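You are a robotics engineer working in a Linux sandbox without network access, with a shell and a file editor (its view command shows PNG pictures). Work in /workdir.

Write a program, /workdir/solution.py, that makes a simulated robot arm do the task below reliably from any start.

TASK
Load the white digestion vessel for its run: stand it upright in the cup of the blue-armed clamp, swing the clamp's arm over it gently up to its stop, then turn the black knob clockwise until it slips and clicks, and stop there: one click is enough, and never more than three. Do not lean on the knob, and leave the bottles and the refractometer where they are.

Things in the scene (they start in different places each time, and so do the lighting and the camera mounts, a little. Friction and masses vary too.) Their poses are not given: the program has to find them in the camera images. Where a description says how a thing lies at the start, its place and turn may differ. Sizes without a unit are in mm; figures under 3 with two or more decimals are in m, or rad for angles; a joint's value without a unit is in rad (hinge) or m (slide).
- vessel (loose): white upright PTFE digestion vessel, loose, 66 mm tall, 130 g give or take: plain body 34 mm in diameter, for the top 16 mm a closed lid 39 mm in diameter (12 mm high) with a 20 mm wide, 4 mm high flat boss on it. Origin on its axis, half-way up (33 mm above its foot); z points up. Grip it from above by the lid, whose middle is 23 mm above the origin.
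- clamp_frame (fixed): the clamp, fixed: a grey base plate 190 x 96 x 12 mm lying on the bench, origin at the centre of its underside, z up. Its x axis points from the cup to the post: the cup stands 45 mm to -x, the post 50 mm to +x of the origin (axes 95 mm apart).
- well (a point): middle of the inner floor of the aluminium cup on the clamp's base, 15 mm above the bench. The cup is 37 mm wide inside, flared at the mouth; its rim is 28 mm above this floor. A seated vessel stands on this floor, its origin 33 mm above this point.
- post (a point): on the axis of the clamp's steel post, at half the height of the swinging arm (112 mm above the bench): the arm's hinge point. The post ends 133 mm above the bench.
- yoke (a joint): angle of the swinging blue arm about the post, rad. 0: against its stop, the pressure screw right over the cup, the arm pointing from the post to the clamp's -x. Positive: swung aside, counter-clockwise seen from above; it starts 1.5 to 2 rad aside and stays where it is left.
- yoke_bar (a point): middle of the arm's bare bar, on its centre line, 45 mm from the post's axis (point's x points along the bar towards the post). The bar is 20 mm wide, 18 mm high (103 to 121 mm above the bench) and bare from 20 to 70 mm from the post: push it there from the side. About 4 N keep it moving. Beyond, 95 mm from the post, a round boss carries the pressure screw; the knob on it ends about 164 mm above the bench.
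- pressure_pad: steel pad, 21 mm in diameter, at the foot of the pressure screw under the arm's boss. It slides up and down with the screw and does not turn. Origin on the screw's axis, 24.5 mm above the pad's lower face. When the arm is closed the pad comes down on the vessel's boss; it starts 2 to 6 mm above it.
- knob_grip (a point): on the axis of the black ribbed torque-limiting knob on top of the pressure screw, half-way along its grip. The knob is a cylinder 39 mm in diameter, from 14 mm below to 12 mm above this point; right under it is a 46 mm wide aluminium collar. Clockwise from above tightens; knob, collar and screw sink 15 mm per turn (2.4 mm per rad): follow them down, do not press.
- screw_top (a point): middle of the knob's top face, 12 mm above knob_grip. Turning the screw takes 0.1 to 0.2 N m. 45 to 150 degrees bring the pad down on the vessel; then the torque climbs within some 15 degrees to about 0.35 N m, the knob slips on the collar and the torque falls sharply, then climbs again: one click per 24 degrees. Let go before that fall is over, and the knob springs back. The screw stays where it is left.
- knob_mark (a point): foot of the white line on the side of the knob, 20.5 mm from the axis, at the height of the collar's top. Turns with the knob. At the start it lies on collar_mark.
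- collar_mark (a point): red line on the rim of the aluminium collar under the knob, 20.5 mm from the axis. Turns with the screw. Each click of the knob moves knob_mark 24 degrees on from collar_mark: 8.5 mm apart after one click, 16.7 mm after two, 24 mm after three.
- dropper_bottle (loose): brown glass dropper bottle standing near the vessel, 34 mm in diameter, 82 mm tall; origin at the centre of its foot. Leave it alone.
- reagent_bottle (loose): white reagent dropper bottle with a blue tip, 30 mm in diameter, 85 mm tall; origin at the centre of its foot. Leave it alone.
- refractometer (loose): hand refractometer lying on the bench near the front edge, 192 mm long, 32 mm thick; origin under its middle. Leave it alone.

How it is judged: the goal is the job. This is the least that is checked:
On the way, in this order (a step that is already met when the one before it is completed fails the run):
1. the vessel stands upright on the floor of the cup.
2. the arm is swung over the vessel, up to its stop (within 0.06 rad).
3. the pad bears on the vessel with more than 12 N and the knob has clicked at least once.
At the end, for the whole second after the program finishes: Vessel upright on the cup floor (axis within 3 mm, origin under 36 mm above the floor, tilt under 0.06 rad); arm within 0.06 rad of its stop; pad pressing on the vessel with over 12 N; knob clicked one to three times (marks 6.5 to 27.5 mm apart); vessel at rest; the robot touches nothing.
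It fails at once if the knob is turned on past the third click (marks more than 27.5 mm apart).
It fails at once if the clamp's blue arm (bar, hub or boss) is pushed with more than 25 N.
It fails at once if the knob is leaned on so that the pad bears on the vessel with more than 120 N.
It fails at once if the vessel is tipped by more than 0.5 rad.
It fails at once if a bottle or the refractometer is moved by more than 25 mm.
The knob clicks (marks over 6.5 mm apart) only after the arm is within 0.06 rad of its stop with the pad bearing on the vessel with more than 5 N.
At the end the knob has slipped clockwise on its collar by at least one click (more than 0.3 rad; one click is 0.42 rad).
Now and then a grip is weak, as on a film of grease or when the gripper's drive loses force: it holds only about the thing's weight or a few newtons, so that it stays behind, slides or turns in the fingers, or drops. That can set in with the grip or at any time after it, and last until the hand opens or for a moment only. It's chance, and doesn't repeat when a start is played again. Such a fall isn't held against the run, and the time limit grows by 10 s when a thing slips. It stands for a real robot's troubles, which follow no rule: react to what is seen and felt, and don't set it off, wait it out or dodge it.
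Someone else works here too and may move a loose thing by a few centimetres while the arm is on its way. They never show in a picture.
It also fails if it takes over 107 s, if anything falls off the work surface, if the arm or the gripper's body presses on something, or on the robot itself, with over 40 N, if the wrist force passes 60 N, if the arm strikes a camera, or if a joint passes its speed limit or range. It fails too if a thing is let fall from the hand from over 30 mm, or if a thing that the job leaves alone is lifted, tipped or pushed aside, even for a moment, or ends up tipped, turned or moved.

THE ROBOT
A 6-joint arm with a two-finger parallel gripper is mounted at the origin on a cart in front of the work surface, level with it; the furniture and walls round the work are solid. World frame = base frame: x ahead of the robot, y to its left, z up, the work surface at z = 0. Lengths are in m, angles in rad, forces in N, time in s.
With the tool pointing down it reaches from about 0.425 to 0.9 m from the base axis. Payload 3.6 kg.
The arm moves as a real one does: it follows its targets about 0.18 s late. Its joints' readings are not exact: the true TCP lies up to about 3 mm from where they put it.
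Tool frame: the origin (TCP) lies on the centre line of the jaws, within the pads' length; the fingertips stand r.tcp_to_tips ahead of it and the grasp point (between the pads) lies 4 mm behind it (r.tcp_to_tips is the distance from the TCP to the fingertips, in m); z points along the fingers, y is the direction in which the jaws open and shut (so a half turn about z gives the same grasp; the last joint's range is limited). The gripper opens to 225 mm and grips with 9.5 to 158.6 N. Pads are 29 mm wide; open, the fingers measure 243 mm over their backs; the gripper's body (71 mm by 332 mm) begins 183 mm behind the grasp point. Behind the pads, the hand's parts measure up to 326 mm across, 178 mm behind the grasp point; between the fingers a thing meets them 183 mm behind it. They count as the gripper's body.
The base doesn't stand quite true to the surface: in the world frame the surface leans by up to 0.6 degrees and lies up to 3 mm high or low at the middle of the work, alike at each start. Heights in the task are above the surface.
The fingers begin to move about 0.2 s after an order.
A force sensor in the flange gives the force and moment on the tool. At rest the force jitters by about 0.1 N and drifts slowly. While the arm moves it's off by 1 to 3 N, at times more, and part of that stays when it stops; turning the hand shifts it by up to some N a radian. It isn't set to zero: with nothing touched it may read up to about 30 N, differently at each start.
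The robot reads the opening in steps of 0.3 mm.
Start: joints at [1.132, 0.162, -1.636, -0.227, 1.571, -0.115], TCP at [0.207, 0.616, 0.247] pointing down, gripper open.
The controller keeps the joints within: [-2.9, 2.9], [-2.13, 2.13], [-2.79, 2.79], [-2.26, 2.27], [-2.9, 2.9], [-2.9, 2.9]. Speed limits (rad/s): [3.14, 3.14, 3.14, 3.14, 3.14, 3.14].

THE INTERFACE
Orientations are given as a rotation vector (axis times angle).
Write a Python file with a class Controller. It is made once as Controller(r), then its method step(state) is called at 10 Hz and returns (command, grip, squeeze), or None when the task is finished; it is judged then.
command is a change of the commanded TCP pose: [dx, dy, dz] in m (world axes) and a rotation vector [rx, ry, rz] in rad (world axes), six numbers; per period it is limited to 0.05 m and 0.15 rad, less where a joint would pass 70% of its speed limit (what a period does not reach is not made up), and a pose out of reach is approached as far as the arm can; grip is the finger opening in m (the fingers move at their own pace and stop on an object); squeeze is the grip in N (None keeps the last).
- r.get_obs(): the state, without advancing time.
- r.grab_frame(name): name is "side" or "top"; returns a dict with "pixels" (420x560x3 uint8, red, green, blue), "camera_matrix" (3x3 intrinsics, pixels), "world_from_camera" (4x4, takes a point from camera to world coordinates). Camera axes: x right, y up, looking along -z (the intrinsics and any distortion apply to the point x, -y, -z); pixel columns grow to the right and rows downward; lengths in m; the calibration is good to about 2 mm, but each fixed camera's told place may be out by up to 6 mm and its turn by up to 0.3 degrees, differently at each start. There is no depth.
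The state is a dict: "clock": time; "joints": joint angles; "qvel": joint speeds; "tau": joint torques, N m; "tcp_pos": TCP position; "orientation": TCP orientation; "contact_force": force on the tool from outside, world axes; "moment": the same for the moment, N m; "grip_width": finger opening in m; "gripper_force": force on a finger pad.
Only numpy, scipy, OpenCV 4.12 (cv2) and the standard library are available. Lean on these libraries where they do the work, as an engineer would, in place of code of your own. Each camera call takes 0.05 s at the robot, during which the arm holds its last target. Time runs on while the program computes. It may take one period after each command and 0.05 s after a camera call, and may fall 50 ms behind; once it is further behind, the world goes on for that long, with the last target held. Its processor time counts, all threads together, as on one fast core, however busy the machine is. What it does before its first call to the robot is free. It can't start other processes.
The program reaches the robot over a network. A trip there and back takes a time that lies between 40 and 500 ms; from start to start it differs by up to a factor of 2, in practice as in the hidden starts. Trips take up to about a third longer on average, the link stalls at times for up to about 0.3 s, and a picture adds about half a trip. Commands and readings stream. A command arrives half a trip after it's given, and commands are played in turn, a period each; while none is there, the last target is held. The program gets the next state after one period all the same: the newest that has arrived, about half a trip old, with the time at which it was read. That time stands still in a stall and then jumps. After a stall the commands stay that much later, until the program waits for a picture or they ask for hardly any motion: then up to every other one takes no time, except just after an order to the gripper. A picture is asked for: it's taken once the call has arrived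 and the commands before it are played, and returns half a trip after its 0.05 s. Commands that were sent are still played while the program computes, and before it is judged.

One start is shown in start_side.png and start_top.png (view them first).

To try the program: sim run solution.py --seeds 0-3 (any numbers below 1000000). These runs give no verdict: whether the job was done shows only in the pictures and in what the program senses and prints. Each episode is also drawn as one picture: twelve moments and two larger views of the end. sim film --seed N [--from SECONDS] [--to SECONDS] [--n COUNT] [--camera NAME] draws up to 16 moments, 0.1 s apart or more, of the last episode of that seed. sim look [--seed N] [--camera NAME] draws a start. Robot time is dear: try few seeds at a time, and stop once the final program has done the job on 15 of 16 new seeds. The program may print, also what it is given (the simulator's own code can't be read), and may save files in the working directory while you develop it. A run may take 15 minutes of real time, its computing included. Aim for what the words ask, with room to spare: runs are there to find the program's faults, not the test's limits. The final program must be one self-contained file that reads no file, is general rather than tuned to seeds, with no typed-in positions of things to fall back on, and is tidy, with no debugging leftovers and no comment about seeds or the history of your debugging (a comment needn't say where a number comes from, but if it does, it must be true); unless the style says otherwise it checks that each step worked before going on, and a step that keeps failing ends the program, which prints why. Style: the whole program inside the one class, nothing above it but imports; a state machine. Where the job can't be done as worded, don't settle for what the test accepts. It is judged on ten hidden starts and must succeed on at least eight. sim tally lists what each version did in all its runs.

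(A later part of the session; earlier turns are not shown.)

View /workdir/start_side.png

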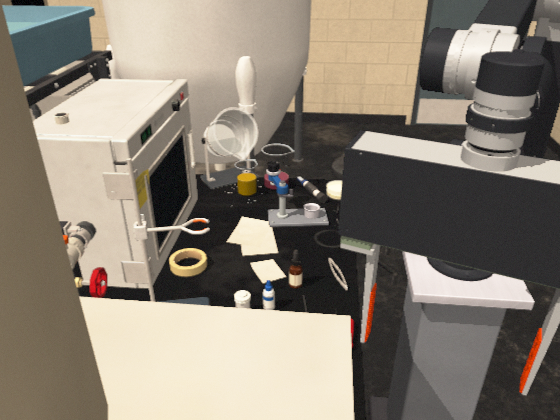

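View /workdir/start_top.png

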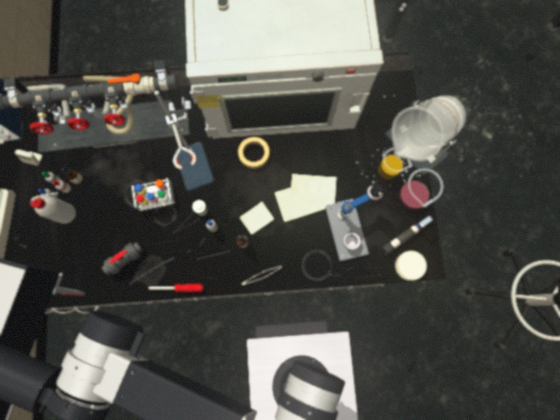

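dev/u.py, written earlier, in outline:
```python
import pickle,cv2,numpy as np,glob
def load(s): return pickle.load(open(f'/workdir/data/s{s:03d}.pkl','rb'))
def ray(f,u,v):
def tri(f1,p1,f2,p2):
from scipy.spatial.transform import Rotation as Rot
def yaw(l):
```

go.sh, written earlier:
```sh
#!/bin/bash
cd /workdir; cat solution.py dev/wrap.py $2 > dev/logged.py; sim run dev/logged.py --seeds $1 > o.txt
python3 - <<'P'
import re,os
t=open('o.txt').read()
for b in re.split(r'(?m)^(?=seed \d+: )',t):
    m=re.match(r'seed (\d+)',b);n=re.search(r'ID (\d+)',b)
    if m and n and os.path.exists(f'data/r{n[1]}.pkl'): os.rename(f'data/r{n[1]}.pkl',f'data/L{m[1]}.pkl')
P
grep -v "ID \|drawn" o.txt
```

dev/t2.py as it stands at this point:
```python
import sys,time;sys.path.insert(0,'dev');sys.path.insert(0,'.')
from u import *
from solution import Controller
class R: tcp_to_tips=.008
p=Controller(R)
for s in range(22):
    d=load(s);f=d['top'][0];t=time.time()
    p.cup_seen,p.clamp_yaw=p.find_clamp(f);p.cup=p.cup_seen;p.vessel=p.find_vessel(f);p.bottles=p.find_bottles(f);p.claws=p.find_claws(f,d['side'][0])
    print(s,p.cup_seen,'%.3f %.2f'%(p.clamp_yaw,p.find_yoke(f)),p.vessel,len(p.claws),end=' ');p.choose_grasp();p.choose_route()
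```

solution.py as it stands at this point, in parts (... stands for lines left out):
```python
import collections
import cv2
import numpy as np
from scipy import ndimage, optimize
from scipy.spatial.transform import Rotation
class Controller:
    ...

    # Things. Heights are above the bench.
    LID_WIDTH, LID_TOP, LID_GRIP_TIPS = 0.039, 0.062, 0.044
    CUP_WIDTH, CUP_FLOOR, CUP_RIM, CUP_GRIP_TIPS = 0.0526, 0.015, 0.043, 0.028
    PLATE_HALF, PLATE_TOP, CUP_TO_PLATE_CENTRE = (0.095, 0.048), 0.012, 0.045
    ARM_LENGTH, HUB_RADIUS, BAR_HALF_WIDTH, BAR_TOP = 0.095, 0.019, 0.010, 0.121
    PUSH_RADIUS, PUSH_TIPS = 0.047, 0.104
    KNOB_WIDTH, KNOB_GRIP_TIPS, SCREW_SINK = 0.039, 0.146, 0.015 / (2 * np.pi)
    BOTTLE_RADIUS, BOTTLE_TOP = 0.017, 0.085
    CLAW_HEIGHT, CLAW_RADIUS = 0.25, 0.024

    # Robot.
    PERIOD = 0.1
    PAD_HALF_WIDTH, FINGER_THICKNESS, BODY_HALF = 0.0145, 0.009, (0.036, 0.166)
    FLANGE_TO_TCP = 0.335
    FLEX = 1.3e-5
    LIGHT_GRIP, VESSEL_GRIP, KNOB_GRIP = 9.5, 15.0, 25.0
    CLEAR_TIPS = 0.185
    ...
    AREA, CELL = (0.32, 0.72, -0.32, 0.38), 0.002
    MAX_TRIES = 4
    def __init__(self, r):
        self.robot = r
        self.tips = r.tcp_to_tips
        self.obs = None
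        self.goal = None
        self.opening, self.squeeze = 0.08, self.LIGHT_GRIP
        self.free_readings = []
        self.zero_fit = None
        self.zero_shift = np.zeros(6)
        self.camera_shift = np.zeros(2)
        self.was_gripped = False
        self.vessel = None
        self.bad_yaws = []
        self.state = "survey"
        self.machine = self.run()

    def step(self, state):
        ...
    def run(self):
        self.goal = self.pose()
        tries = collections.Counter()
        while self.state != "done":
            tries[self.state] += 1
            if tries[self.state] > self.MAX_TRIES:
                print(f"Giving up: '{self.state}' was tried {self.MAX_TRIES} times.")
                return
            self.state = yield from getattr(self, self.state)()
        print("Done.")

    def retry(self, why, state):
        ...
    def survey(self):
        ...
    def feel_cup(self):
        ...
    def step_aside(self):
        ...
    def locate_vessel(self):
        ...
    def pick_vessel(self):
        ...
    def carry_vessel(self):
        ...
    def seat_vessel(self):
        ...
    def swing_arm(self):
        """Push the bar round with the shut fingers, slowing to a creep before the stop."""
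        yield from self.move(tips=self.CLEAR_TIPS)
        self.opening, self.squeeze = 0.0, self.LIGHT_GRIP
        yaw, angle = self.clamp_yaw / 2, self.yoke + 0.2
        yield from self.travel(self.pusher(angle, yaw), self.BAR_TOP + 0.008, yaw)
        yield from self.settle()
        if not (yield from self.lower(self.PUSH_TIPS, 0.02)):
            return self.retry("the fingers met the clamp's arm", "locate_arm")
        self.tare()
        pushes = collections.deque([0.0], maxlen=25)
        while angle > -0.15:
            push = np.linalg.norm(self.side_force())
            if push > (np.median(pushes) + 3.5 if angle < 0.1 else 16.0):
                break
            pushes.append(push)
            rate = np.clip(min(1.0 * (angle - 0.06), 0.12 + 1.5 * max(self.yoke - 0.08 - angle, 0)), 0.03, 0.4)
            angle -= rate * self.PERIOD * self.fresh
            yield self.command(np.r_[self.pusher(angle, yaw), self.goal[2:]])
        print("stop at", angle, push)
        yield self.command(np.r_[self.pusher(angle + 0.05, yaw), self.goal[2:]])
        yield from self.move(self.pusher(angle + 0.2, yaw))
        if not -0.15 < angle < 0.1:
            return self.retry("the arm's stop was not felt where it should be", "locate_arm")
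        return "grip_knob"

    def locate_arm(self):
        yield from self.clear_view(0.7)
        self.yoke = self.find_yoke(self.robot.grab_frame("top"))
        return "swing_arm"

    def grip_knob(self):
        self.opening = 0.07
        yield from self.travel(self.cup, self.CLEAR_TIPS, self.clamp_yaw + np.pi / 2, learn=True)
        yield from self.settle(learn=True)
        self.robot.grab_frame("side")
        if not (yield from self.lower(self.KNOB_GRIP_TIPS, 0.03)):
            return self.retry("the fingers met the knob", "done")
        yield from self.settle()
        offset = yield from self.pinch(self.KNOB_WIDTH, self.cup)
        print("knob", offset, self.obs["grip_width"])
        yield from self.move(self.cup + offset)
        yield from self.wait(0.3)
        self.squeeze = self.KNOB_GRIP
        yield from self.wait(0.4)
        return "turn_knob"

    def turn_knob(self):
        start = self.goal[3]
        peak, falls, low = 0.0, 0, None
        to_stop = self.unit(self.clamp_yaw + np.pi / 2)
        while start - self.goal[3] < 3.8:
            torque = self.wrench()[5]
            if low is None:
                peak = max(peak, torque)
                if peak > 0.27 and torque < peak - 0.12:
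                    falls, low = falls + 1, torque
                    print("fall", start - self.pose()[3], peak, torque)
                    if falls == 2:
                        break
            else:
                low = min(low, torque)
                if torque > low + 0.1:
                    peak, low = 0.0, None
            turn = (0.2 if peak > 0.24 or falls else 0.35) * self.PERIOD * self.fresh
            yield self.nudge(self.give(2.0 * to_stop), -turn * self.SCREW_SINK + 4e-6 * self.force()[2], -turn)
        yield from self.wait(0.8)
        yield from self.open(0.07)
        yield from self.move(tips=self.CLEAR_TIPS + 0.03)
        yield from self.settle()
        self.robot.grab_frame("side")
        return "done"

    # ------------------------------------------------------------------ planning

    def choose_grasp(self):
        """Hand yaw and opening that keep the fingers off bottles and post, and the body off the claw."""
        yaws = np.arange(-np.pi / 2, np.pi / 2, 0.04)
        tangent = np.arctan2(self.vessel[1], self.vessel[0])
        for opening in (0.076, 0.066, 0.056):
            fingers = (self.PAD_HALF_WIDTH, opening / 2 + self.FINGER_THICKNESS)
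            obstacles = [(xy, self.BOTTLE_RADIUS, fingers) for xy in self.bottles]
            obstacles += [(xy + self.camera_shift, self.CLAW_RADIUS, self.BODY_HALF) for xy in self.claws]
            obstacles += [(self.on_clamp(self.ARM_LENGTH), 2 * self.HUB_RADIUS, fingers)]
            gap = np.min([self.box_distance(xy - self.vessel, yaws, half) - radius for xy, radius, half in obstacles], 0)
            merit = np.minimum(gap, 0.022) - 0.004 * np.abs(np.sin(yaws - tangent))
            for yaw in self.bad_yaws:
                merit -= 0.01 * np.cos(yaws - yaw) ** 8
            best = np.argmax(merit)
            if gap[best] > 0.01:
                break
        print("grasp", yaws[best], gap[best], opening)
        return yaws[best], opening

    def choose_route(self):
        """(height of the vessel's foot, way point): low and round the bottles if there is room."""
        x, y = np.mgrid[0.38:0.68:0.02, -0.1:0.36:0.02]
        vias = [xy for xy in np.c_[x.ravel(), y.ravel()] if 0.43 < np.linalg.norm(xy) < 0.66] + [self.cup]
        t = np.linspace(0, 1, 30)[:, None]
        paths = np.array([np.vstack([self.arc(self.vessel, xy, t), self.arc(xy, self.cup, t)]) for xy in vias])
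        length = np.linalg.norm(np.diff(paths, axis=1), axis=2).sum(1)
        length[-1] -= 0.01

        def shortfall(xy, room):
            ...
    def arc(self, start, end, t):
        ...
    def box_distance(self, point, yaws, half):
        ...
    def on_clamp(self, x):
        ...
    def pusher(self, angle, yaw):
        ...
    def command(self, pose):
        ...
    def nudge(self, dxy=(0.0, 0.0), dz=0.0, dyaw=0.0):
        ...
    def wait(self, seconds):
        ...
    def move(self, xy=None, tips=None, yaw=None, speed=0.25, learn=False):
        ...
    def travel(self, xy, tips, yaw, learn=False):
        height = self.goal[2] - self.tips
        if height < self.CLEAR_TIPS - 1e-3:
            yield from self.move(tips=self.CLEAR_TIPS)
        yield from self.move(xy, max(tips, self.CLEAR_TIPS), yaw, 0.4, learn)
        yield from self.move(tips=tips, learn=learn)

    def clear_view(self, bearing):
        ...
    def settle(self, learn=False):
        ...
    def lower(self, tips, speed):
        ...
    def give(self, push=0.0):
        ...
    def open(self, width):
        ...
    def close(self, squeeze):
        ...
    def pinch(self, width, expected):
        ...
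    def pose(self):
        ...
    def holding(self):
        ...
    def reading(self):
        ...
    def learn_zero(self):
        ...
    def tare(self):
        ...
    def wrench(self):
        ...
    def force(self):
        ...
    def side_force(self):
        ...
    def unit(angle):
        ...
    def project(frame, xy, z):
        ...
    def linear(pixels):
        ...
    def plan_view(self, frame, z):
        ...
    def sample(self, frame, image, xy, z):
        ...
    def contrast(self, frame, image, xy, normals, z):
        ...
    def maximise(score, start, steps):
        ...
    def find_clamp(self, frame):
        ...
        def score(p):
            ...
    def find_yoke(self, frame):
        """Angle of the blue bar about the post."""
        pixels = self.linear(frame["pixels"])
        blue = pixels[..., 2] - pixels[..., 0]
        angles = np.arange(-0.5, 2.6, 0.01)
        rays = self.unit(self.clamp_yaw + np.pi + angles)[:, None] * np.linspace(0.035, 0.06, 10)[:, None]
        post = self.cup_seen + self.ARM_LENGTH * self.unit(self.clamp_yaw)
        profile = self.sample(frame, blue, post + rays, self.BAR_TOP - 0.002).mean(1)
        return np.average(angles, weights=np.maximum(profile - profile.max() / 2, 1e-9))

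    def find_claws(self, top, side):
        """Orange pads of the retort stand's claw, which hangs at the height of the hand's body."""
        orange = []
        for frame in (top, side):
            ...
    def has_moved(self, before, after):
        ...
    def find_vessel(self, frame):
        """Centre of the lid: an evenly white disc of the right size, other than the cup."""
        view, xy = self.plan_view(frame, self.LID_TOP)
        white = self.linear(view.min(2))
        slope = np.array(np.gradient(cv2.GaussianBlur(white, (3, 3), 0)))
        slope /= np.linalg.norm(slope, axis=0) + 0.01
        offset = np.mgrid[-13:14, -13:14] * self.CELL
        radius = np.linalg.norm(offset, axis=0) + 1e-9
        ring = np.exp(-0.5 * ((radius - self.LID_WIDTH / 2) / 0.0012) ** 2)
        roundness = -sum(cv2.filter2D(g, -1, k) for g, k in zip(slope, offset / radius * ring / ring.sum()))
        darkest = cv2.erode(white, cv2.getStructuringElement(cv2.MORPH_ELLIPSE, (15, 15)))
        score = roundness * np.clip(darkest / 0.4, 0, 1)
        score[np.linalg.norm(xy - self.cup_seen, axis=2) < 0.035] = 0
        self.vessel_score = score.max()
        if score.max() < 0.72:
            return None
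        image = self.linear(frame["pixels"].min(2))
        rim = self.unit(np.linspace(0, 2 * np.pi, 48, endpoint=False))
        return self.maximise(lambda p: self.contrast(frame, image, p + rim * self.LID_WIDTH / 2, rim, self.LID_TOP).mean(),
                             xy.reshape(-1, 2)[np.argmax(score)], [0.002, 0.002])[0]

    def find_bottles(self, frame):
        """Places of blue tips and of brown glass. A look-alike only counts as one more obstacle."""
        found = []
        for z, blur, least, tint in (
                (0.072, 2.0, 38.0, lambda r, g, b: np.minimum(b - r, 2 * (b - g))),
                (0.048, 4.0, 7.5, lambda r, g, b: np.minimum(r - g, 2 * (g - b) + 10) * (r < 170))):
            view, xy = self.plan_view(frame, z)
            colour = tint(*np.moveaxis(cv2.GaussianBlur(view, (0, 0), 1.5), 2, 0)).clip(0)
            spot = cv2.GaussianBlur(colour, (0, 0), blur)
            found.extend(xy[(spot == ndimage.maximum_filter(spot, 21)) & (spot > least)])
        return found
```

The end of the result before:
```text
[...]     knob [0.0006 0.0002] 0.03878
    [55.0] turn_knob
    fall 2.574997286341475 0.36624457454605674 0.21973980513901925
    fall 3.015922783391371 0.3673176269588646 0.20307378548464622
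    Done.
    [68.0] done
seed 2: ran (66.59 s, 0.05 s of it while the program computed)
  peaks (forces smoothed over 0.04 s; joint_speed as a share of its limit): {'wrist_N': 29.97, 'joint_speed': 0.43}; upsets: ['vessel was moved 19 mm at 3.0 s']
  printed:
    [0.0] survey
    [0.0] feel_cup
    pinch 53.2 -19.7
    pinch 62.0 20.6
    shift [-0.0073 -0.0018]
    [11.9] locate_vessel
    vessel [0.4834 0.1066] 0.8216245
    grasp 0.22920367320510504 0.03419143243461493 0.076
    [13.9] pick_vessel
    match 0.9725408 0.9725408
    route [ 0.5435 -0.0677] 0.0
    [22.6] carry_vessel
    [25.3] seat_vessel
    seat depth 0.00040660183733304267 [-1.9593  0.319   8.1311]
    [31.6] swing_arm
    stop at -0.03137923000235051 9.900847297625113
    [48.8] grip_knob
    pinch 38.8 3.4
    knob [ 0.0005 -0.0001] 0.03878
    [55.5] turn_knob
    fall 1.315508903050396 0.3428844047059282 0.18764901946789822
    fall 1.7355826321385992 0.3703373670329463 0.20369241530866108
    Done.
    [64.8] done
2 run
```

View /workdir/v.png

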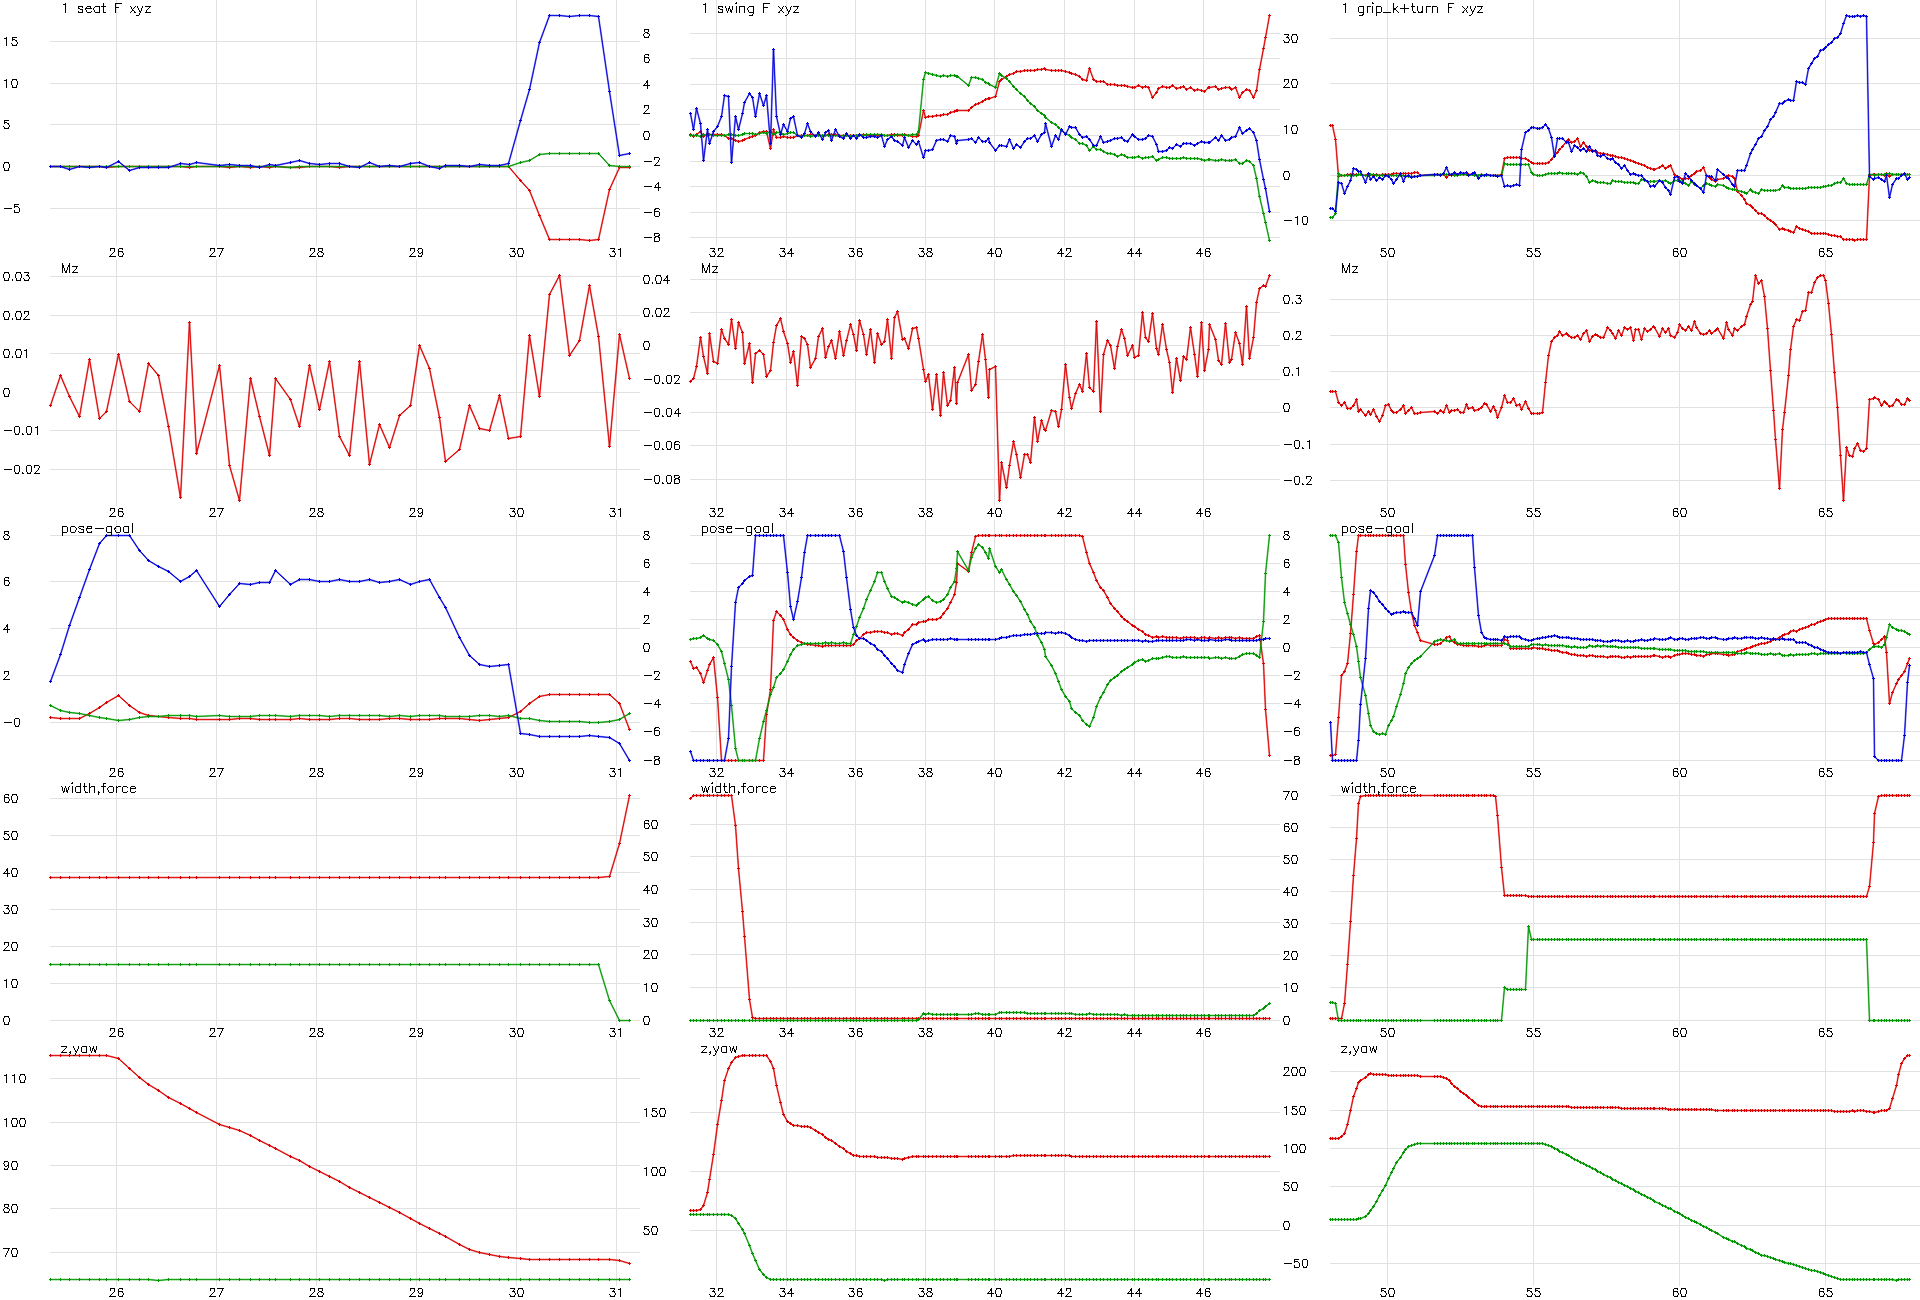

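```bash
cd /workdir; python3 - <<'E'
s=open('solution.py').read()
def between(a,b,new):
    global s
    i=s.index(a);j=s.index(b,i);s=s[:i]+new+s[j:]
between("    def grip_knob","    # ------------------------------------------------------------------ planning",'''    def grip_knob(self):
        self.opening = 0.07
        yield from self.travel(self.cup, self.KNOB_TOP + 0.01, self.clamp_yaw + np.pi / 2, learn=True)
        yield from self.settle(learn=True)
        if not (yield from self.lower(self.KNOB_GRIP_TIPS, 0.02)):
            return self.retry("the fingers met the knob", "locate_arm")
        yield from self.settle()
        offset = yield from self.pinch(self.KNOB_WIDTH, self.cup)
        if offset is None:
            yield from self.open(0.07)
            return self.retry("the knob is not between the fingers", "locate_arm")
        print("knob", offset, self.obs["grip_width"])
        yield from self.move(self.cup + offset)
        self.squeeze = self.KNOB_GRIP
        yield from self.wait(0.7)
        if abs(self.obs["grip_width"] - self.KNOB_WIDTH) > 0.003:
            yield from self.open(0.07)
            return self.retry("the fingers did not close on the knob's grip", "grip_knob")
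        return "turn_knob"

    def turn_knob(self):
        """Turn clockwise, following the knob down, until it clicks.

        Past its peak the detent pulls the knob on, so the torque reverses: slipping fingers never
        do that. A fall whose reversal was not seen is doubtful; two of those count as a click.
        """
        start, peak, slow = self.goal[3], 0.0, False
        towards_stop = 2.0 * self.unit(self.clamp_yaw + np.pi / 2)
        torques = collections.deque(maxlen=15)
        while True:
            if not self.fresh:
                yield self.nudge()
                continue
            torque, lean = self.wrench()[5], self.force()[2]
            torques.append(torque)
            peak = max(peak, torque)
            slow = slow or torque > 0.26
            if peak > 0.27 and torque < -0.08:
                break
            if peak > 0.29 and len(torques) > 4 and min(list(torques)[-5:]) < 0.1 and torque > 0.18:
                peak, self.doubtful_clicks = 0.0, self.doubtful_clicks + 1
                torques.clear()
                if self.doubtful_clicks == 2:
                    break
            slipping = len(torques) == torques.maxlen and np.median(np.abs(torques)) < 0.06
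            if slipping or start - self.goal[3] > 3.8:
                yield from self.open(0.07)
                return self.retry("the fingers slip on the knob", "grip_knob")
            turn = (0.2 if slow else 0.35) * self.PERIOD
            sink = turn * self.SCREW_SINK * np.clip(1 - (lean + 4) / 8, -1.5, 1.6)
            yield self.nudge(self.give(towards_stop), -sink, -turn)
        print("click", start - self.pose()[3], peak, torque, self.doubtful_clicks)
        yield from self.move(yaw=min(self.goal[3], self.pose()[3] - 0.1))
        yield from self.settle()
        return "withdraw"

    def withdraw(self):
        aside = (self.cup - self.pose()[:2]) @ self.unit(self.clamp_yaw + np.pi / 2)
        print("aside", aside, self.wrench())
        yield from self.open(0.07)
        yield from self.move(tips=self.CLEAR_TIPS + 0.03)
        yield from self.settle()
        self.robot.grab_frame("side")
        if aside > 0.05 * self.ARM_LENGTH:
            return self.retry("the arm came off its stop while the knob was turned", "failed")
        return "done"

''')
s=s.replace("KNOB_WIDTH, KNOB_GRIP_TIPS, SCREW_SINK = 0.039, 0.146,","KNOB_WIDTH, KNOB_TOP, KNOB_GRIP_TIPS, SCREW_SINK = 0.039, 0.164, 0.146,")
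s=s.replace("        self.bad_yaws = []\n","        self.bad_yaws = []\n        self.doubtful_clicks = 0\n")
s=s.replace('while self.state != "done":','while self.state not in ("done", "failed"):').replace('        print("Done.")','        print(f"Finished: {self.state}.")')
between("        pushes = collections","        print(\"stop at",'''        pushes = collections.deque([0.0], maxlen=25)
        while angle > -0.15:
            push = self.side_force() @ self.unit(self.clamp_yaw + angle - np.pi / 2)
            if push > (np.median(pushes) + 2.2 if angle < 0.1 else 13.0):
                break
            pushes.append(push)
            rate = np.clip(min(1.0 * (angle - 0.04), 0.15 + 1.5 * max(self.yoke - 0.08 - angle, 0)), 0.02, 0.45)
            angle -= rate * self.PERIOD * self.fresh
            yield self.command(np.r_[self.pusher(angle, yaw), self.goal[2:]])
''')
s=s.replace("self.pusher(angle + 0.05, yaw)","self.pusher(angle + 0.08, yaw)")
s=s.replace("""        if height < self.CLEAR_TIPS - 1e-3:
            yield from self.move(tips=self.CLEAR_TIPS)
""","""        if height < self.CLEAR_TIPS:
            yield from self.move(tips=self.CLEAR_TIPS)
""")
open('solution.py','w').write(s)
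E
cat > dev/t4.py <<'E'
import sys,time;sys.path.insert(0,'dev');sys.path.insert(0,'.')
from u import *
from solution import Controller
class R: tcp_to_tips=.008
p=Controller(R);ims=[];rng=np.random.default_rng(0)
for s in range(22):
    d=load(s);f=d['top'][0]
    p.cup_seen,p.clamp_yaw=p.find_clamp(f);p.cup=p.cup_seen;v=p.find_vessel(f)
    u=np.round(p.project(f,v,.062)).astype(int);lid=p.linear(f['pixels'][u[1]-2:u[1]+3,u[0]-2:u[0]+3]).mean((0,1))
    img=f['pixels'].copy();m=np.zeros(img.shape[:2],np.uint8);cv2.circle(m,tuple(u),12,255,-1);img[m>0]=30
    g=dict(f,pixels=img);r0=p.find_vessel(g);s0=p.vessel_score
    out=[]
    for q in([.50,.10],[.515,.09],[.48,.11]):
        q=np.array(q);L=p.linear(img);ring=p.unit(np.linspace(0,6.283,40))
        A=np.zeros((2,420*4,560*4),np.float32)
        for k,pts in enumerate((np.vstack([p.project(f,q+.017*ring,0),p.project(f,q+.0195*ring,.062)]),p.project(f,q+.0195*ring,.062))):
            cv2.fillConvexPoly(A[k],cv2.convexHull(np.round(pts*4+1.5).astype(np.int32)),1)
        a=[cv2.GaussianBlur(cv2.resize(x,(560,420),interpolation=cv2.INTER_AREA),(0,0),1.0)[...,None] for x in A]
        L=L*(1-a[0])+lid*.35*(a[0]-a[1])+lid*a[1]
        im=(255*L.clip(0,1)**(1/2.2)+rng.normal(0,2.3,L.shape)*a[0]).clip(0,255).astype(np.uint8)
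        r=p.find_vessel(dict(f,pixels=im));out.append('%.2f %s'%(p.vessel_score,None if r is None else ((r-q)*1e3).round(1)))
        w=np.round(p.project(f,q,.062)).astype(int);ims.append(im[w[1]-25:w[1]+25,w[0]-25:w[0]+25])
    print(s,'absent %.2f'%s0,out)
cv2.imwrite('v.png',cv2.resize(np.vstack([np.hstack(ims[i:i+11]) for i in range(0,66,11)]),None,fx=3,fy=3)[...,::-1])
E
python3 dev/t4.py
```

View /workdir/v.png

```text
0 absent 0.69 ['0.82 [-1.  -0.4]', '0.83 [ 0.6 -0.7]', '0.86 [-0.4  0.7]']
1 absent 0.55 ['0.76 [-0.5 -1.4]', '0.78 [ 1.6 -8. ]', '0.79 [-1.6  0.2]']
2 absent 0.66 ['0.84 [-1.1  0.5]', '0.76 [-2.  -0.7]', '0.94 [-0.3 -0.2]']
3 absent 0.68 ['0.72 [-1.3 -0.1]', '0.68 None', '0.81 [-0.6  0.3]']
4 absent 0.58 ['0.76 [ 0.1 -1.2]', '0.75 [ 0.8 -0. ]', '0.83 [-1.2  0.5]']
5 absent 0.68 ['0.68 None', '0.68 None', '0.79 [-1.1 -0. ]']
6 absent 0.60 ['0.81 [-0.6  0.1]', '0.77 [-0.3 -3.1]', '0.87 [-0.2  0.5]']
7 absent 0.54 ['0.77 [-0.7 -1.1]', '0.76 [-0.5 -2.3]', '0.84 [-1.2 -0. ]']
8 absent 0.73 ['0.73 [ 125.4 -243.3]', '0.73 [ 110.4 -233.3]', '0.80 [-1.2  0.3]']
9 absent 0.65 ['0.78 [-1.3 -0.7]', '0.78 [-0.2 -1.6]', '0.84 [-0.5  0.1]']
10 absent 0.67 ['0.74 [-1.5 -0.9]', '0.74 [-0.6 -3.1]', '0.82 [-0.8  0.3]']
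11 absent 0.57 ['0.71 None', '0.71 None', '0.80 [-2.   0.3]']
12 absent 0.61 ['0.78 [-1.2 -0.9]', '0.78 [ 0.  -2.8]', '0.84 [-1.  0.]']
13 absent 0.59 ['0.78 [-1.2 -0.7]', '0.80 [ 0.5 -1.4]', '0.85 [-0.5  0.5]']
14 absent 0.63 ['0.77 [-0.9 -1.1]', '0.77 [  5. -10.]', '0.82 [-1.4 -0. ]']
15 absent 0.53 ['0.78 [-0.1 -1.1]', '0.77 [-0.8 -3.1]', '0.85 [-0.4  1. ]']
16 absent 0.57 ['0.75 [-0.1 -3.3]', '0.72 None', '0.83 [-0.5 -0. ]']
17 absent 0.54 ['0.71 None', '0.75 [  2.3 -13.3]', '0.80 [-1.3  0.5]']
18 absent 0.66 ['0.76 [-0.6 -1. ]', '0.75 [ 0.1 -4.9]', '0.83 [-1.   0.2]']
19 absent 0.56 ['0.82 [-0.9 -0.5]', '0.82 [-1.9  0.5]', '0.94 [0.3 0.3]']
20 absent 0.56 ['0.79 [-2.8  1.5]', '0.74 [-2.9 -6.5]', '0.83 [-1.5 -0.1]']
21 absent 0.54 ['0.78 [-1.7 -0.8]', '0.78 [-0.7 -1.7]', '0.84 [-1.4  0.1]']
```

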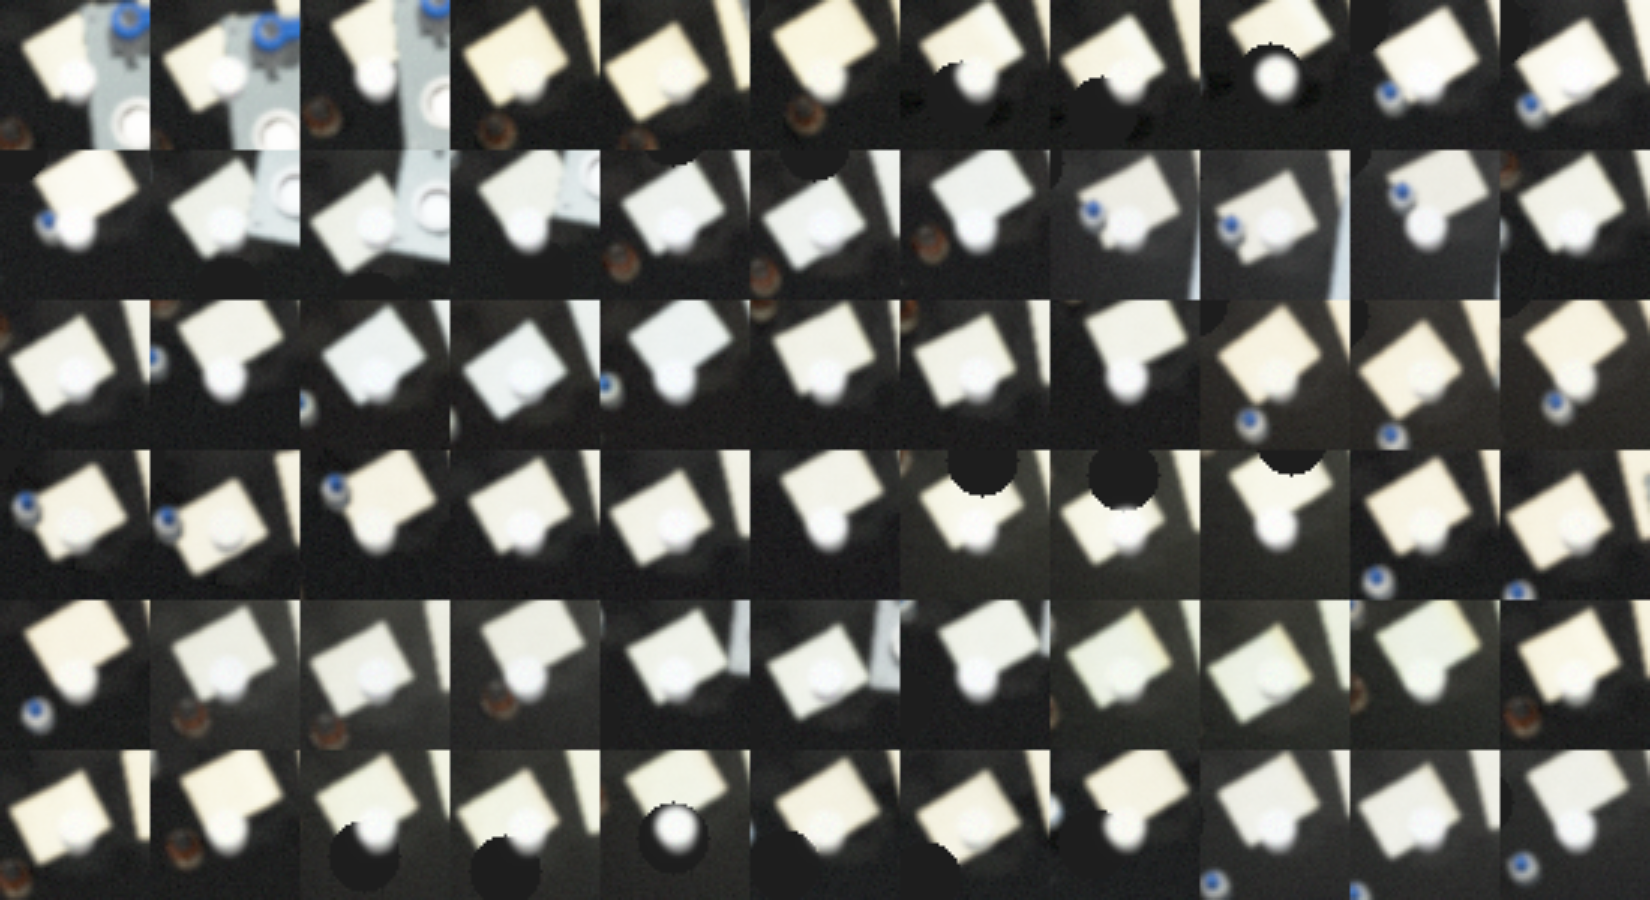

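```bash
cd /workdir; python3 - <<'E'
s=open('solution.py').read()
def between(a,b,new):
    global s
    i=s.index(a);j=s.index(b,i);s=s[:i]+new+s[j:]
between("        self.vessel_score = score.max()","    def find_bottles",'''        peaks = xy[(score == ndimage.maximum_filter(score, 11)) & (score > max(0.5, score.max() - 0.15))]

        image = self.linear(frame["pixels"].min(2))
        rim = self.unit(np.linspace(0, 2 * np.pi, 48, endpoint=False))

        def all_round(p):
            edges = self.contrast(frame, image, p + rim * self.LID_WIDTH / 2, rim, self.LID_TOP)
            return np.log(np.maximum(edges.reshape(12, 4).mean(1), -0.005) + 0.01).mean()

        fits = [self.maximise(all_round, peak, [0.002, 0.002]) for peak in peaks]
        centre, quality = max(fits, key=lambda fit: fit[1], default=(None, -9))
        self.vessel_score = quality
        return centre if quality > -9 else None

''')
open('solution.py','w').write(s)
E
python3 dev/t4.py; sed -i 's/p.vessel,len(p.claws)/p.vessel,"%.2f"%p.vessel_score/' dev/t2.py; python3 dev/t2.py | paste - - | cut -c1-70
```

```text
0 absent -2.08 ['-1.89 [-0.9 -0.4]', '-1.85 [ 0.7 -1. ]', '-1.46 [-0.2  0.8]']
1 absent -2.53 ['-2.15 [-0.3 -1.3]', '-2.08 [ 0.5 -5.1]', '-1.85 [-1.4  0.3]']
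2 absent -1.98 ['-1.54 [-1.2  0.6]', '-1.97 [-2.  -0.3]', '-1.01 [-0.3 -0.3]']
3 absent -2.00 ['-2.00 [ 90.8 -84.7]', '-2.00 [ 75.8 -74.7]', '-1.67 [-0.8  0.4]']
4 absent -2.08 ['-2.29 [ 1.2 -1.6]', '-2.32 [0.8 0.1]', '-1.69 [-0.7  0.8]']
5 absent -1.89 ['-1.89 [ 121.8 -242.8]', '-1.89 [ 106.8 -232.8]', '-1.77 [-1.1  1. ]']
6 absent -2.36 ['-1.95 [0.2 0. ]', '-2.27 [ 0.5 -1.5]', '-1.44 [0.1 0.3]']
7 absent -2.52 ['-2.09 [-0.4 -0.3]', '-2.26 [-0.6 -1.7]', '-1.52 [0.2 0.1]']
8 absent -1.76 ['-1.75 [ 125.2 -242.9]', '-1.75 [ 110.2 -232.9]', '-1.69 [-2.8  0.4]']
9 absent -1.98 ['-1.99 [  76.4 -235.4]', '-1.99 [  61.4 -225.4]', '-1.53 [0.1 0.3]']
10 absent -2.11 ['-2.11 [ 88.6 -80.2]', '-2.11 [ 73.6 -70.2]', '-1.70 [-0.5  0.2]']
11 absent -2.47 ['-2.39 [-1.2 -2.1]', '-2.52 [ 0.9 -0.5]', '-1.81 [-1.4  1.2]']
12 absent -2.19 ['-2.06 [-0.9 -0.8]', '-2.20 [ 0.2 -1.3]', '-1.56 [-0.4  0.1]']
13 absent -2.20 ['-1.98 [-0.6 -0.6]', '-1.81 [ 1.4 -0.8]', '-1.49 [-1.1  0.5]']
14 absent -2.16 ['-2.07 [-0.8 -1.1]', '-2.16 [ 72.4 -64.3]', '-1.69 [-1.2  0.3]']
15 absent -2.59 ['-2.11 [ 0.3 -0.7]', '-2.28 [ 0.3 -1.1]', '-1.60 [-0.   1.1]']
16 absent -2.43 ['-2.34 [ 0.3 -0.8]', '-2.43 [ 108.  -239.6]', '-1.63 [-0.   0.1]']
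17 absent -2.57 ['-2.33 [-1.4 -2.7]', '-2.34 [ 1.  -1.9]', '-1.81 [-1.   0.6]']
18 absent -2.23 ['-2.11 [-0.3 -0.8]', '-2.23 [ 123.5 -118.6]', '-1.61 [-0.8  0.6]']
19 absent -2.48 ['-1.66 [-0.7 -0.5]', '-1.91 [-1.5  0.4]', '-0.99 [0.2 0.2]']
20 absent -2.49 ['-2.00 [-2.8  0.2]', '-2.44 [ 0.2 -1.8]', '-1.53 [-2.  -0.3]']
21 absent -2.56 ['-1.98 [-1.8 -1.2]', '-2.15 [-0.6 -1. ]', '-1.55 [-1.5  0.6]']
0 [0.4537 0.0361] 0.105 1.62 [0.4105 0.2648] -0.73 grasp 0.58920367320
1 [ 0.557  -0.0416] 0.279 1.87 [0.5673 0.2099] -0.90 grasp 1.109203673
2 [ 0.5508 -0.066 ] -0.245 1.77 [0.4748 0.1173] -1.19 grasp 0.22920367
3 [ 0.482  -0.0601] 0.061 1.98 [0.5632 0.175 ] -0.75 grasp 0.749203673
4 [0.5351 0.0246] -0.269 1.99 [0.4286 0.1013] -0.74 grasp 0.2292036732
5 [ 0.4785 -0.1202] -0.128 1.63 [0.6053 0.0991] -0.83 grasp 0.14920367
6 [ 0.4557 -0.0213] -0.071 1.57 [0.5617 0.2135] -0.86 grasp 0.34920367
7 [ 0.4233 -0.1531] -0.163 1.82 [0.5257 0.2928] -0.75 grasp 0.50920367
8 [ 0.4822 -0.1078] 0.174 1.59 [0.5329 0.2306] -0.81 grasp -0.05079632
9 [ 0.4768 -0.1026] 0.168 1.89 [0.495  0.2865] -0.77 grasp 0.509203673
10 [ 0.5433 -0.0398] -0.212 1.66 [0.5933 0.1808] -0.97 grasp 0.3092036
11 [ 0.3815 -0.1832] -0.283 1.80 [0.585  0.1932] -0.90 grasp 0.3092036
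12 [ 0.5202 -0.0962] -0.188 1.92 [0.3964 0.2364] -0.74 grasp 0.5492036
13 [ 0.5192 -0.1488] -0.147 1.94 [0.5718 0.0936] -1.00 grasp 0.1492036
14 [ 0.4591 -0.0552] 0.221 1.78 [0.4533 0.3164] -0.88 grasp 0.62920367
15 [ 0.5288 -0.1397] -0.271 1.74 [0.5083 0.2955] -0.82 grasp -0.810796
16 [ 0.5627 -0.0097] -0.073 1.62 [0.4473 0.1944] -0.77 grasp 0.4292036
17 [ 0.4403 -0.1314] -0.085 1.61 [0.5703 0.2602] -0.88 grasp 0.6692036
18 [ 0.5562 -0.0742] -0.250 1.80 [0.5392 0.3183] -0.86 grasp 0.5492036
19 [ 0.4273 -0.1391] 0.061 1.93 [0.4654 0.1136] -1.14 grasp 0.22920367
20 [ 0.407  -0.1108] 0.253 1.85 [0.461 0.143] -0.96 grasp 0.3092036732
21 [ 0.5142 -0.0929] -0.247 1.82 [0.5046 0.2139] -0.79 grasp 0.3892036
```

```bash
cd /workdir; python3 - <<'E'
s=open('solution.py').read()
def between(a,b,new):
    global s
    i=s.index(a);j=s.index(b,i);s=s[:i]+new+s[j:]
between("        peaks = xy[(score","        image = self.linear(frame[\"pixels\"].min(2))",'''        post = self.cup_seen + self.ARM_LENGTH * self.unit(self.clamp_yaw)
        for along in np.linspace(0, self.ARM_LENGTH, 4):
            score[np.linalg.norm(xy - post + along * self.unit(self.clamp_yaw + self.yoke), axis=2) < 0.06] = 0
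        self.vessel_score = score.max()
        if score.max() < 0.66:
            return None

''')
between("        fits = [self.max","    def find_bottles",'''        return self.maximise(all_round, xy.reshape(-1, 2)[np.argmax(score)], [0.002, 0.002])[0]

''')
s=s.replace("other than the cup.","clear of the cup and the clamp's arm.")
open('solution.py','w').write(s)
E
sed -i 's/p.cup=p.cup_seen;/p.cup=p.cup_seen;p.yoke=p.find_yoke(f);/' dev/t2.py dev/t4.py; python3 dev/t4.py; dev/go.sh 3-8
```

```text
0 absent 0.58 ['0.82 [-0.9 -0.4]', '0.64 None', '0.86 [-0.2  0.8]']
1 absent 0.55 ['0.76 [-0.3 -1.3]', '0.78 [ 0.5 -5.1]', '0.79 [-1.4  0.3]']
2 absent 0.66 ['0.84 [-1.2  0.6]', '0.76 [-2.  -0.3]', '0.94 [-0.3 -0.3]']
3 absent 0.68 ['0.72 [-2.1  0.7]', '0.68 [ 75.8 -74.7]', '0.81 [-0.8  0.4]']
4 absent 0.58 ['0.76 [ 1.2 -1.6]', '0.75 [0.8 0.1]', '0.83 [-0.7  0.8]']
5 absent 0.54 ['0.68 [-0.8 -3.7]', '0.63 None', '0.79 [-1.1  1. ]']
6 absent 0.60 ['0.81 [0.2 0. ]', '0.77 [ 0.5 -1.5]', '0.87 [0.1 0.3]']
7 absent 0.54 ['0.77 [-0.4 -0.3]', '0.76 [-0.6 -1.7]', '0.84 [0.2 0.1]']
8 absent 0.54 ['0.66 [-0.7 -3. ]', '0.65 None', '0.80 [-2.8  0.4]']
9 absent 0.57 ['0.78 [-0.2 -0.7]', '0.78 [ 0.  -0.7]', '0.84 [0.1 0.3]']
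10 absent 0.67 ['0.74 [-1.4 -0.3]', '0.74 [-0.4 -1.4]', '0.82 [-0.5  0.2]']
11 absent 0.57 ['0.71 [-1.2 -2.1]', '0.71 [ 0.9 -0.5]', '0.80 [-1.4  1.2]']
12 absent 0.61 ['0.78 [-0.9 -0.8]', '0.78 [ 0.2 -1.3]', '0.84 [-0.4  0.1]']
13 absent 0.59 ['0.78 [-0.6 -0.6]', '0.80 [ 1.4 -0.8]', '0.85 [-1.1  0.5]']
14 absent 0.63 ['0.77 [-0.8 -1.1]', '0.77 [-0.3 -2.9]', '0.82 [-1.2  0.3]']
15 absent 0.53 ['0.78 [ 0.3 -0.7]', '0.77 [ 0.3 -1.1]', '0.85 [-0.   1.1]']
16 absent 0.55 ['0.75 [ 0.3 -0.8]', '0.72 [ 1.1 -0.5]', '0.83 [-0.   0.1]']
17 absent 0.54 ['0.71 [-1.4 -2.7]', '0.75 [ 1.  -1.9]', '0.80 [-1.   0.6]']
18 absent 0.66 ['0.76 [-0.3 -0.8]', '0.75 [-0.  -4.6]', '0.83 [-0.8  0.6]']
19 absent 0.56 ['0.82 [-0.7 -0.5]', '0.82 [-1.5  0.4]', '0.94 [0.2 0.2]']
20 absent 0.56 ['0.79 [-2.8  0.2]', '0.74 [ 0.2 -1.8]', '0.83 [-2.  -0.3]']
21 absent 0.54 ['0.78 [-1.8 -1.2]', '0.78 [-0.6 -1. ]', '0.84 [-1.5  0.6]']
seed 3: ran (70.27 s, 0.05 s of it while the program computed)
  peaks (forces smoothed over 0.04 s; joint_speed as a share of its limit): {'wrist_N': 27.23, 'joint_speed': 0.43}; upsets: ['vessel was moved 25 mm at 2.2 s']
  printed:
    [0.0] survey
    [0.0] feel_cup
    pinch 59.8 -21.1
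    pinch 52.9 -15.5
    shift [-0.0023  0.0049]
    [11.5] locate_vessel
    vessel [0.5482 0.2015] 0.95053077
    grasp 0.9492036732051057 0.01982170084992982 0.076
    [13.4] pick_vessel
    match 0.9011412 0.9011412
    route [0.5 0. ] 0.0
    [22.2] carry_vessel
    [25.7] seat_vessel
    seat depth -0.008283171040997774 [-1.0542 -0.2769  7.3979]
    [34.0] swing_arm
    stop at 0.008024433801837497 6.552762801856995
    [50.0] grip_knob
    pinch 38.8 4.1
    knob [0.0007 0.    ] 0.03878
    [56.9] turn_knob
    click 2.3982414001162344 0.35726529269559554 -0.1260990554784486 0
    aside -6.814542924086524e-05 [-0.7716 -1.1214  8.0396 -0.5672  0.2713  0.1733]
    [66.6] withdraw
    Finished: done.
    [68.6] done
seed 4: ran (69.48 s, 0.15 s of it while the program computed)
  peaks (forces smoothed over 0.04 s; joint_speed as a share of its limit): {'wrist_N': 25.41, 'joint_speed': 0.43}
  printed:
    [0.0] survey
    [0.0] feel_cup
    pinch 56.5 18.3
    pinch 54.3 -18.2
    shift [ 0.0045 -0.0021]
    [11.9] locate_vessel
    vessel [0.4332 0.0992] 0.9506532
    grasp 0.22920367320510504 0.13205614518688813 0.076
    [14.0] pick_vessel
    match 0.93327725 0.93327725
    route [0.5397 0.0222] 0.0
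    [22.7] carry_vessel
    [24.9] seat_vessel
    seat depth -0.00026496526900680883 [-0.6415 -0.2044  5.6219]
    [31.2] swing_arm
    stop at -0.07190079997732936 6.872149572096478
    [51.3] grip_knob
    pinch 38.8 4.5
    knob [ 0.0006 -0.0002] 0.03878
    [58.1] turn_knob
    click 1.758756723140967 0.36399319267057206 -0.10687166351725846 0
    aside -0.0005399458759671128 [ 1.3027  1.1304  8.757   0.2183 -0.4913  0.1438]
    [65.8] withdraw
    Finished: done.
    [67.7] done
seed 5: ran (62.08 s)
  peaks (forces smoothed over 0.04 s; joint_speed as a share of its limit): {'wrist_N': 17.3, 'joint_speed': 0.43}
  printed:
    [0.0] survey
    [0.0] feel_cup
    pinch 52.6 3.3
    pinch 52.6 7.2
    shift [-0.     -0.0004]
    [11.2] locate_vessel
    vessel [0.6052 0.0987] 0.94588006
    grasp 0.14920367320510497 0.02890849486994594 0.076
    [12.8] pick_vessel
    match 0.95754755 0.95754755
    route [ 0.52 -0.04] 0.0
    [20.4] carry_vessel
    [23.6] seat_vessel
    seat depth 0.002276542758394673 [-0.8173  0.4358  4.4845]
    [29.2] swing_arm
    stop at -0.011729374912024932 6.880077549884498
    [45.0] grip_knob
    pinch 38.8 3.7
    knob [ 0.0006 -0.0001] 0.03878
    [51.5] turn_knob
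    click 1.3981622235127962 0.366150249035641 -0.11326341302270479 0
    aside -0.0002593262808121306 [ 0.9177 -2.4293 11.99   -1.1194 -0.6124  0.1565]
    [58.6] withdraw
    Finished: done.
    [60.4] done
seed 6: ran (77.75 s)
  peaks (forces smoothed over 0.04 s; joint_speed as a share of its limit): {'wrist_N': 29.45, 'joint_speed': 0.43}
  printed:
    [0.0] survey
    [0.1] feel_cup
    pinch 55.4 -21.0
    pinch 52.6 7.2
    shift [-0.0032  0.0016]
    [10.8] locate_vessel
    vessel [0.5585 0.215 ] 0.9466016
    grasp 0.34920367320510515 0.03961101686820971 0.076
    [12.8] pick_vessel
    match 0.9988214 0.9988214
    route [0.44 0.18] 0.0
    [21.0] carry_vessel
    22.5 s, carry_vessel: the vessel slipped from the fingers
    [22.5] locate_vessel
    vessel [0.5573 0.2171] 0.9480053
    grasp 0.3892036732051052 0.041417698227664605 0.076
    [24.7] pick_vessel
    match 0.9988009 0.9988009
    route [0.44 0.18] 0.0
    [32.7] carry_vessel
    [36.6] seat_vessel
    seat depth 0.0022111875304566264 [-2.0282 -0.0761  7.6276]
    [42.2] swing_arm
    stop at -0.0023607657422115343 6.922626273442251
    [57.6] grip_knob
    pinch 38.8 4.3
    knob [ 0.0006 -0.    ] 0.03878
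    [64.3] turn_knob
    click 2.5739496440857135 0.36924300258453646 -0.13386877076047693 0
    aside -0.0002591066768341228 [-10.4636  -0.0008  -3.5973  -0.4623   3.7617   0.1746]
    [74.5] withdraw
    Finished: done.
    [76.2] done
seed 7: ran (70.03 s)
  peaks (forces smoothed over 0.04 s; joint_speed as a share of its limit): {'wrist_N': 26.43, 'joint_speed': 0.43}
  printed:
    [0.0] survey
    [0.0] feel_cup
    pinch 54.6 -20.7
    pinch 52.9 19.1
    shift [-0.0046 -0.0001]
    [11.2] locate_vessel
    vessel [0.5212 0.2928] 0.95123404
    grasp 0.5092036732051053 0.05024714667825651 0.076
    [12.9] pick_vessel
    match 0.865308 0.865308
    route [0.42 0.2 ] 0.00018295099229715533
    [21.2] carry_vessel
    [26.3] seat_vessel
    seat depth 0.002866525606720141 [-0.469   0.7098  6.1812]
    [31.6] swing_arm
    stop at -0.031198652086792983 6.995010641138148
    [48.8] grip_knob
    pinch 38.8 3.4
    knob [ 0.0006 -0.0001] 0.03878
    [55.3] turn_knob
    click 2.8284124135366726 0.3939148938910784 -0.14640478292731457 0
    aside -0.0001734339317086468 [-11.1541   1.9719  10.3656   0.1791   4.5815   0.2084]
    [66.4] withdraw
    Finished: done.
    [68.4] done
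seed 8: ran (65.69 s)
  peaks (forces smoothed over 0.04 s; joint_speed as a share of its limit): {'wrist_N': 23.57, 'joint_speed': 0.43}; upsets: ['vessel was moved 16 mm at 2.4 s']
  printed:
    [0.0] survey
    [0.0] feel_cup
    pinch 52.9 -18.5
    pinch 52.6 -3.3
    shift [-0.0005  0.0017]
    [11.5] locate_vessel
    vessel [0.5412 0.2452] 0.94877994
    grasp 0.0692036732051049 0.02338577845786617 0.076
    [13.2] pick_vessel
    match 0.8679546 0.87515825
    route [0.5  0.04] 0.0
    [21.4] carry_vessel
    [25.5] seat_vessel
    seat depth 0.0022280241402943407 [-0.5962 -0.9477  5.7701]
    [31.1] swing_arm
    stop at 0.002891340634965862 6.1727890681313005
    [46.1] grip_knob
    pinch 38.8 4.0
    knob [0.0007 0.0001] 0.03878
    [52.9] turn_knob
    click 2.272159748922138 0.3647909566111616 -0.17134769111611026 0
    aside 0.0002725912325675462 [ 0.4273 -4.4348  7.7691 -1.6398 -0.1188  0.2019]
    [62.2] withdraw
    Finished: done.
    [64.0] done
6 run
```

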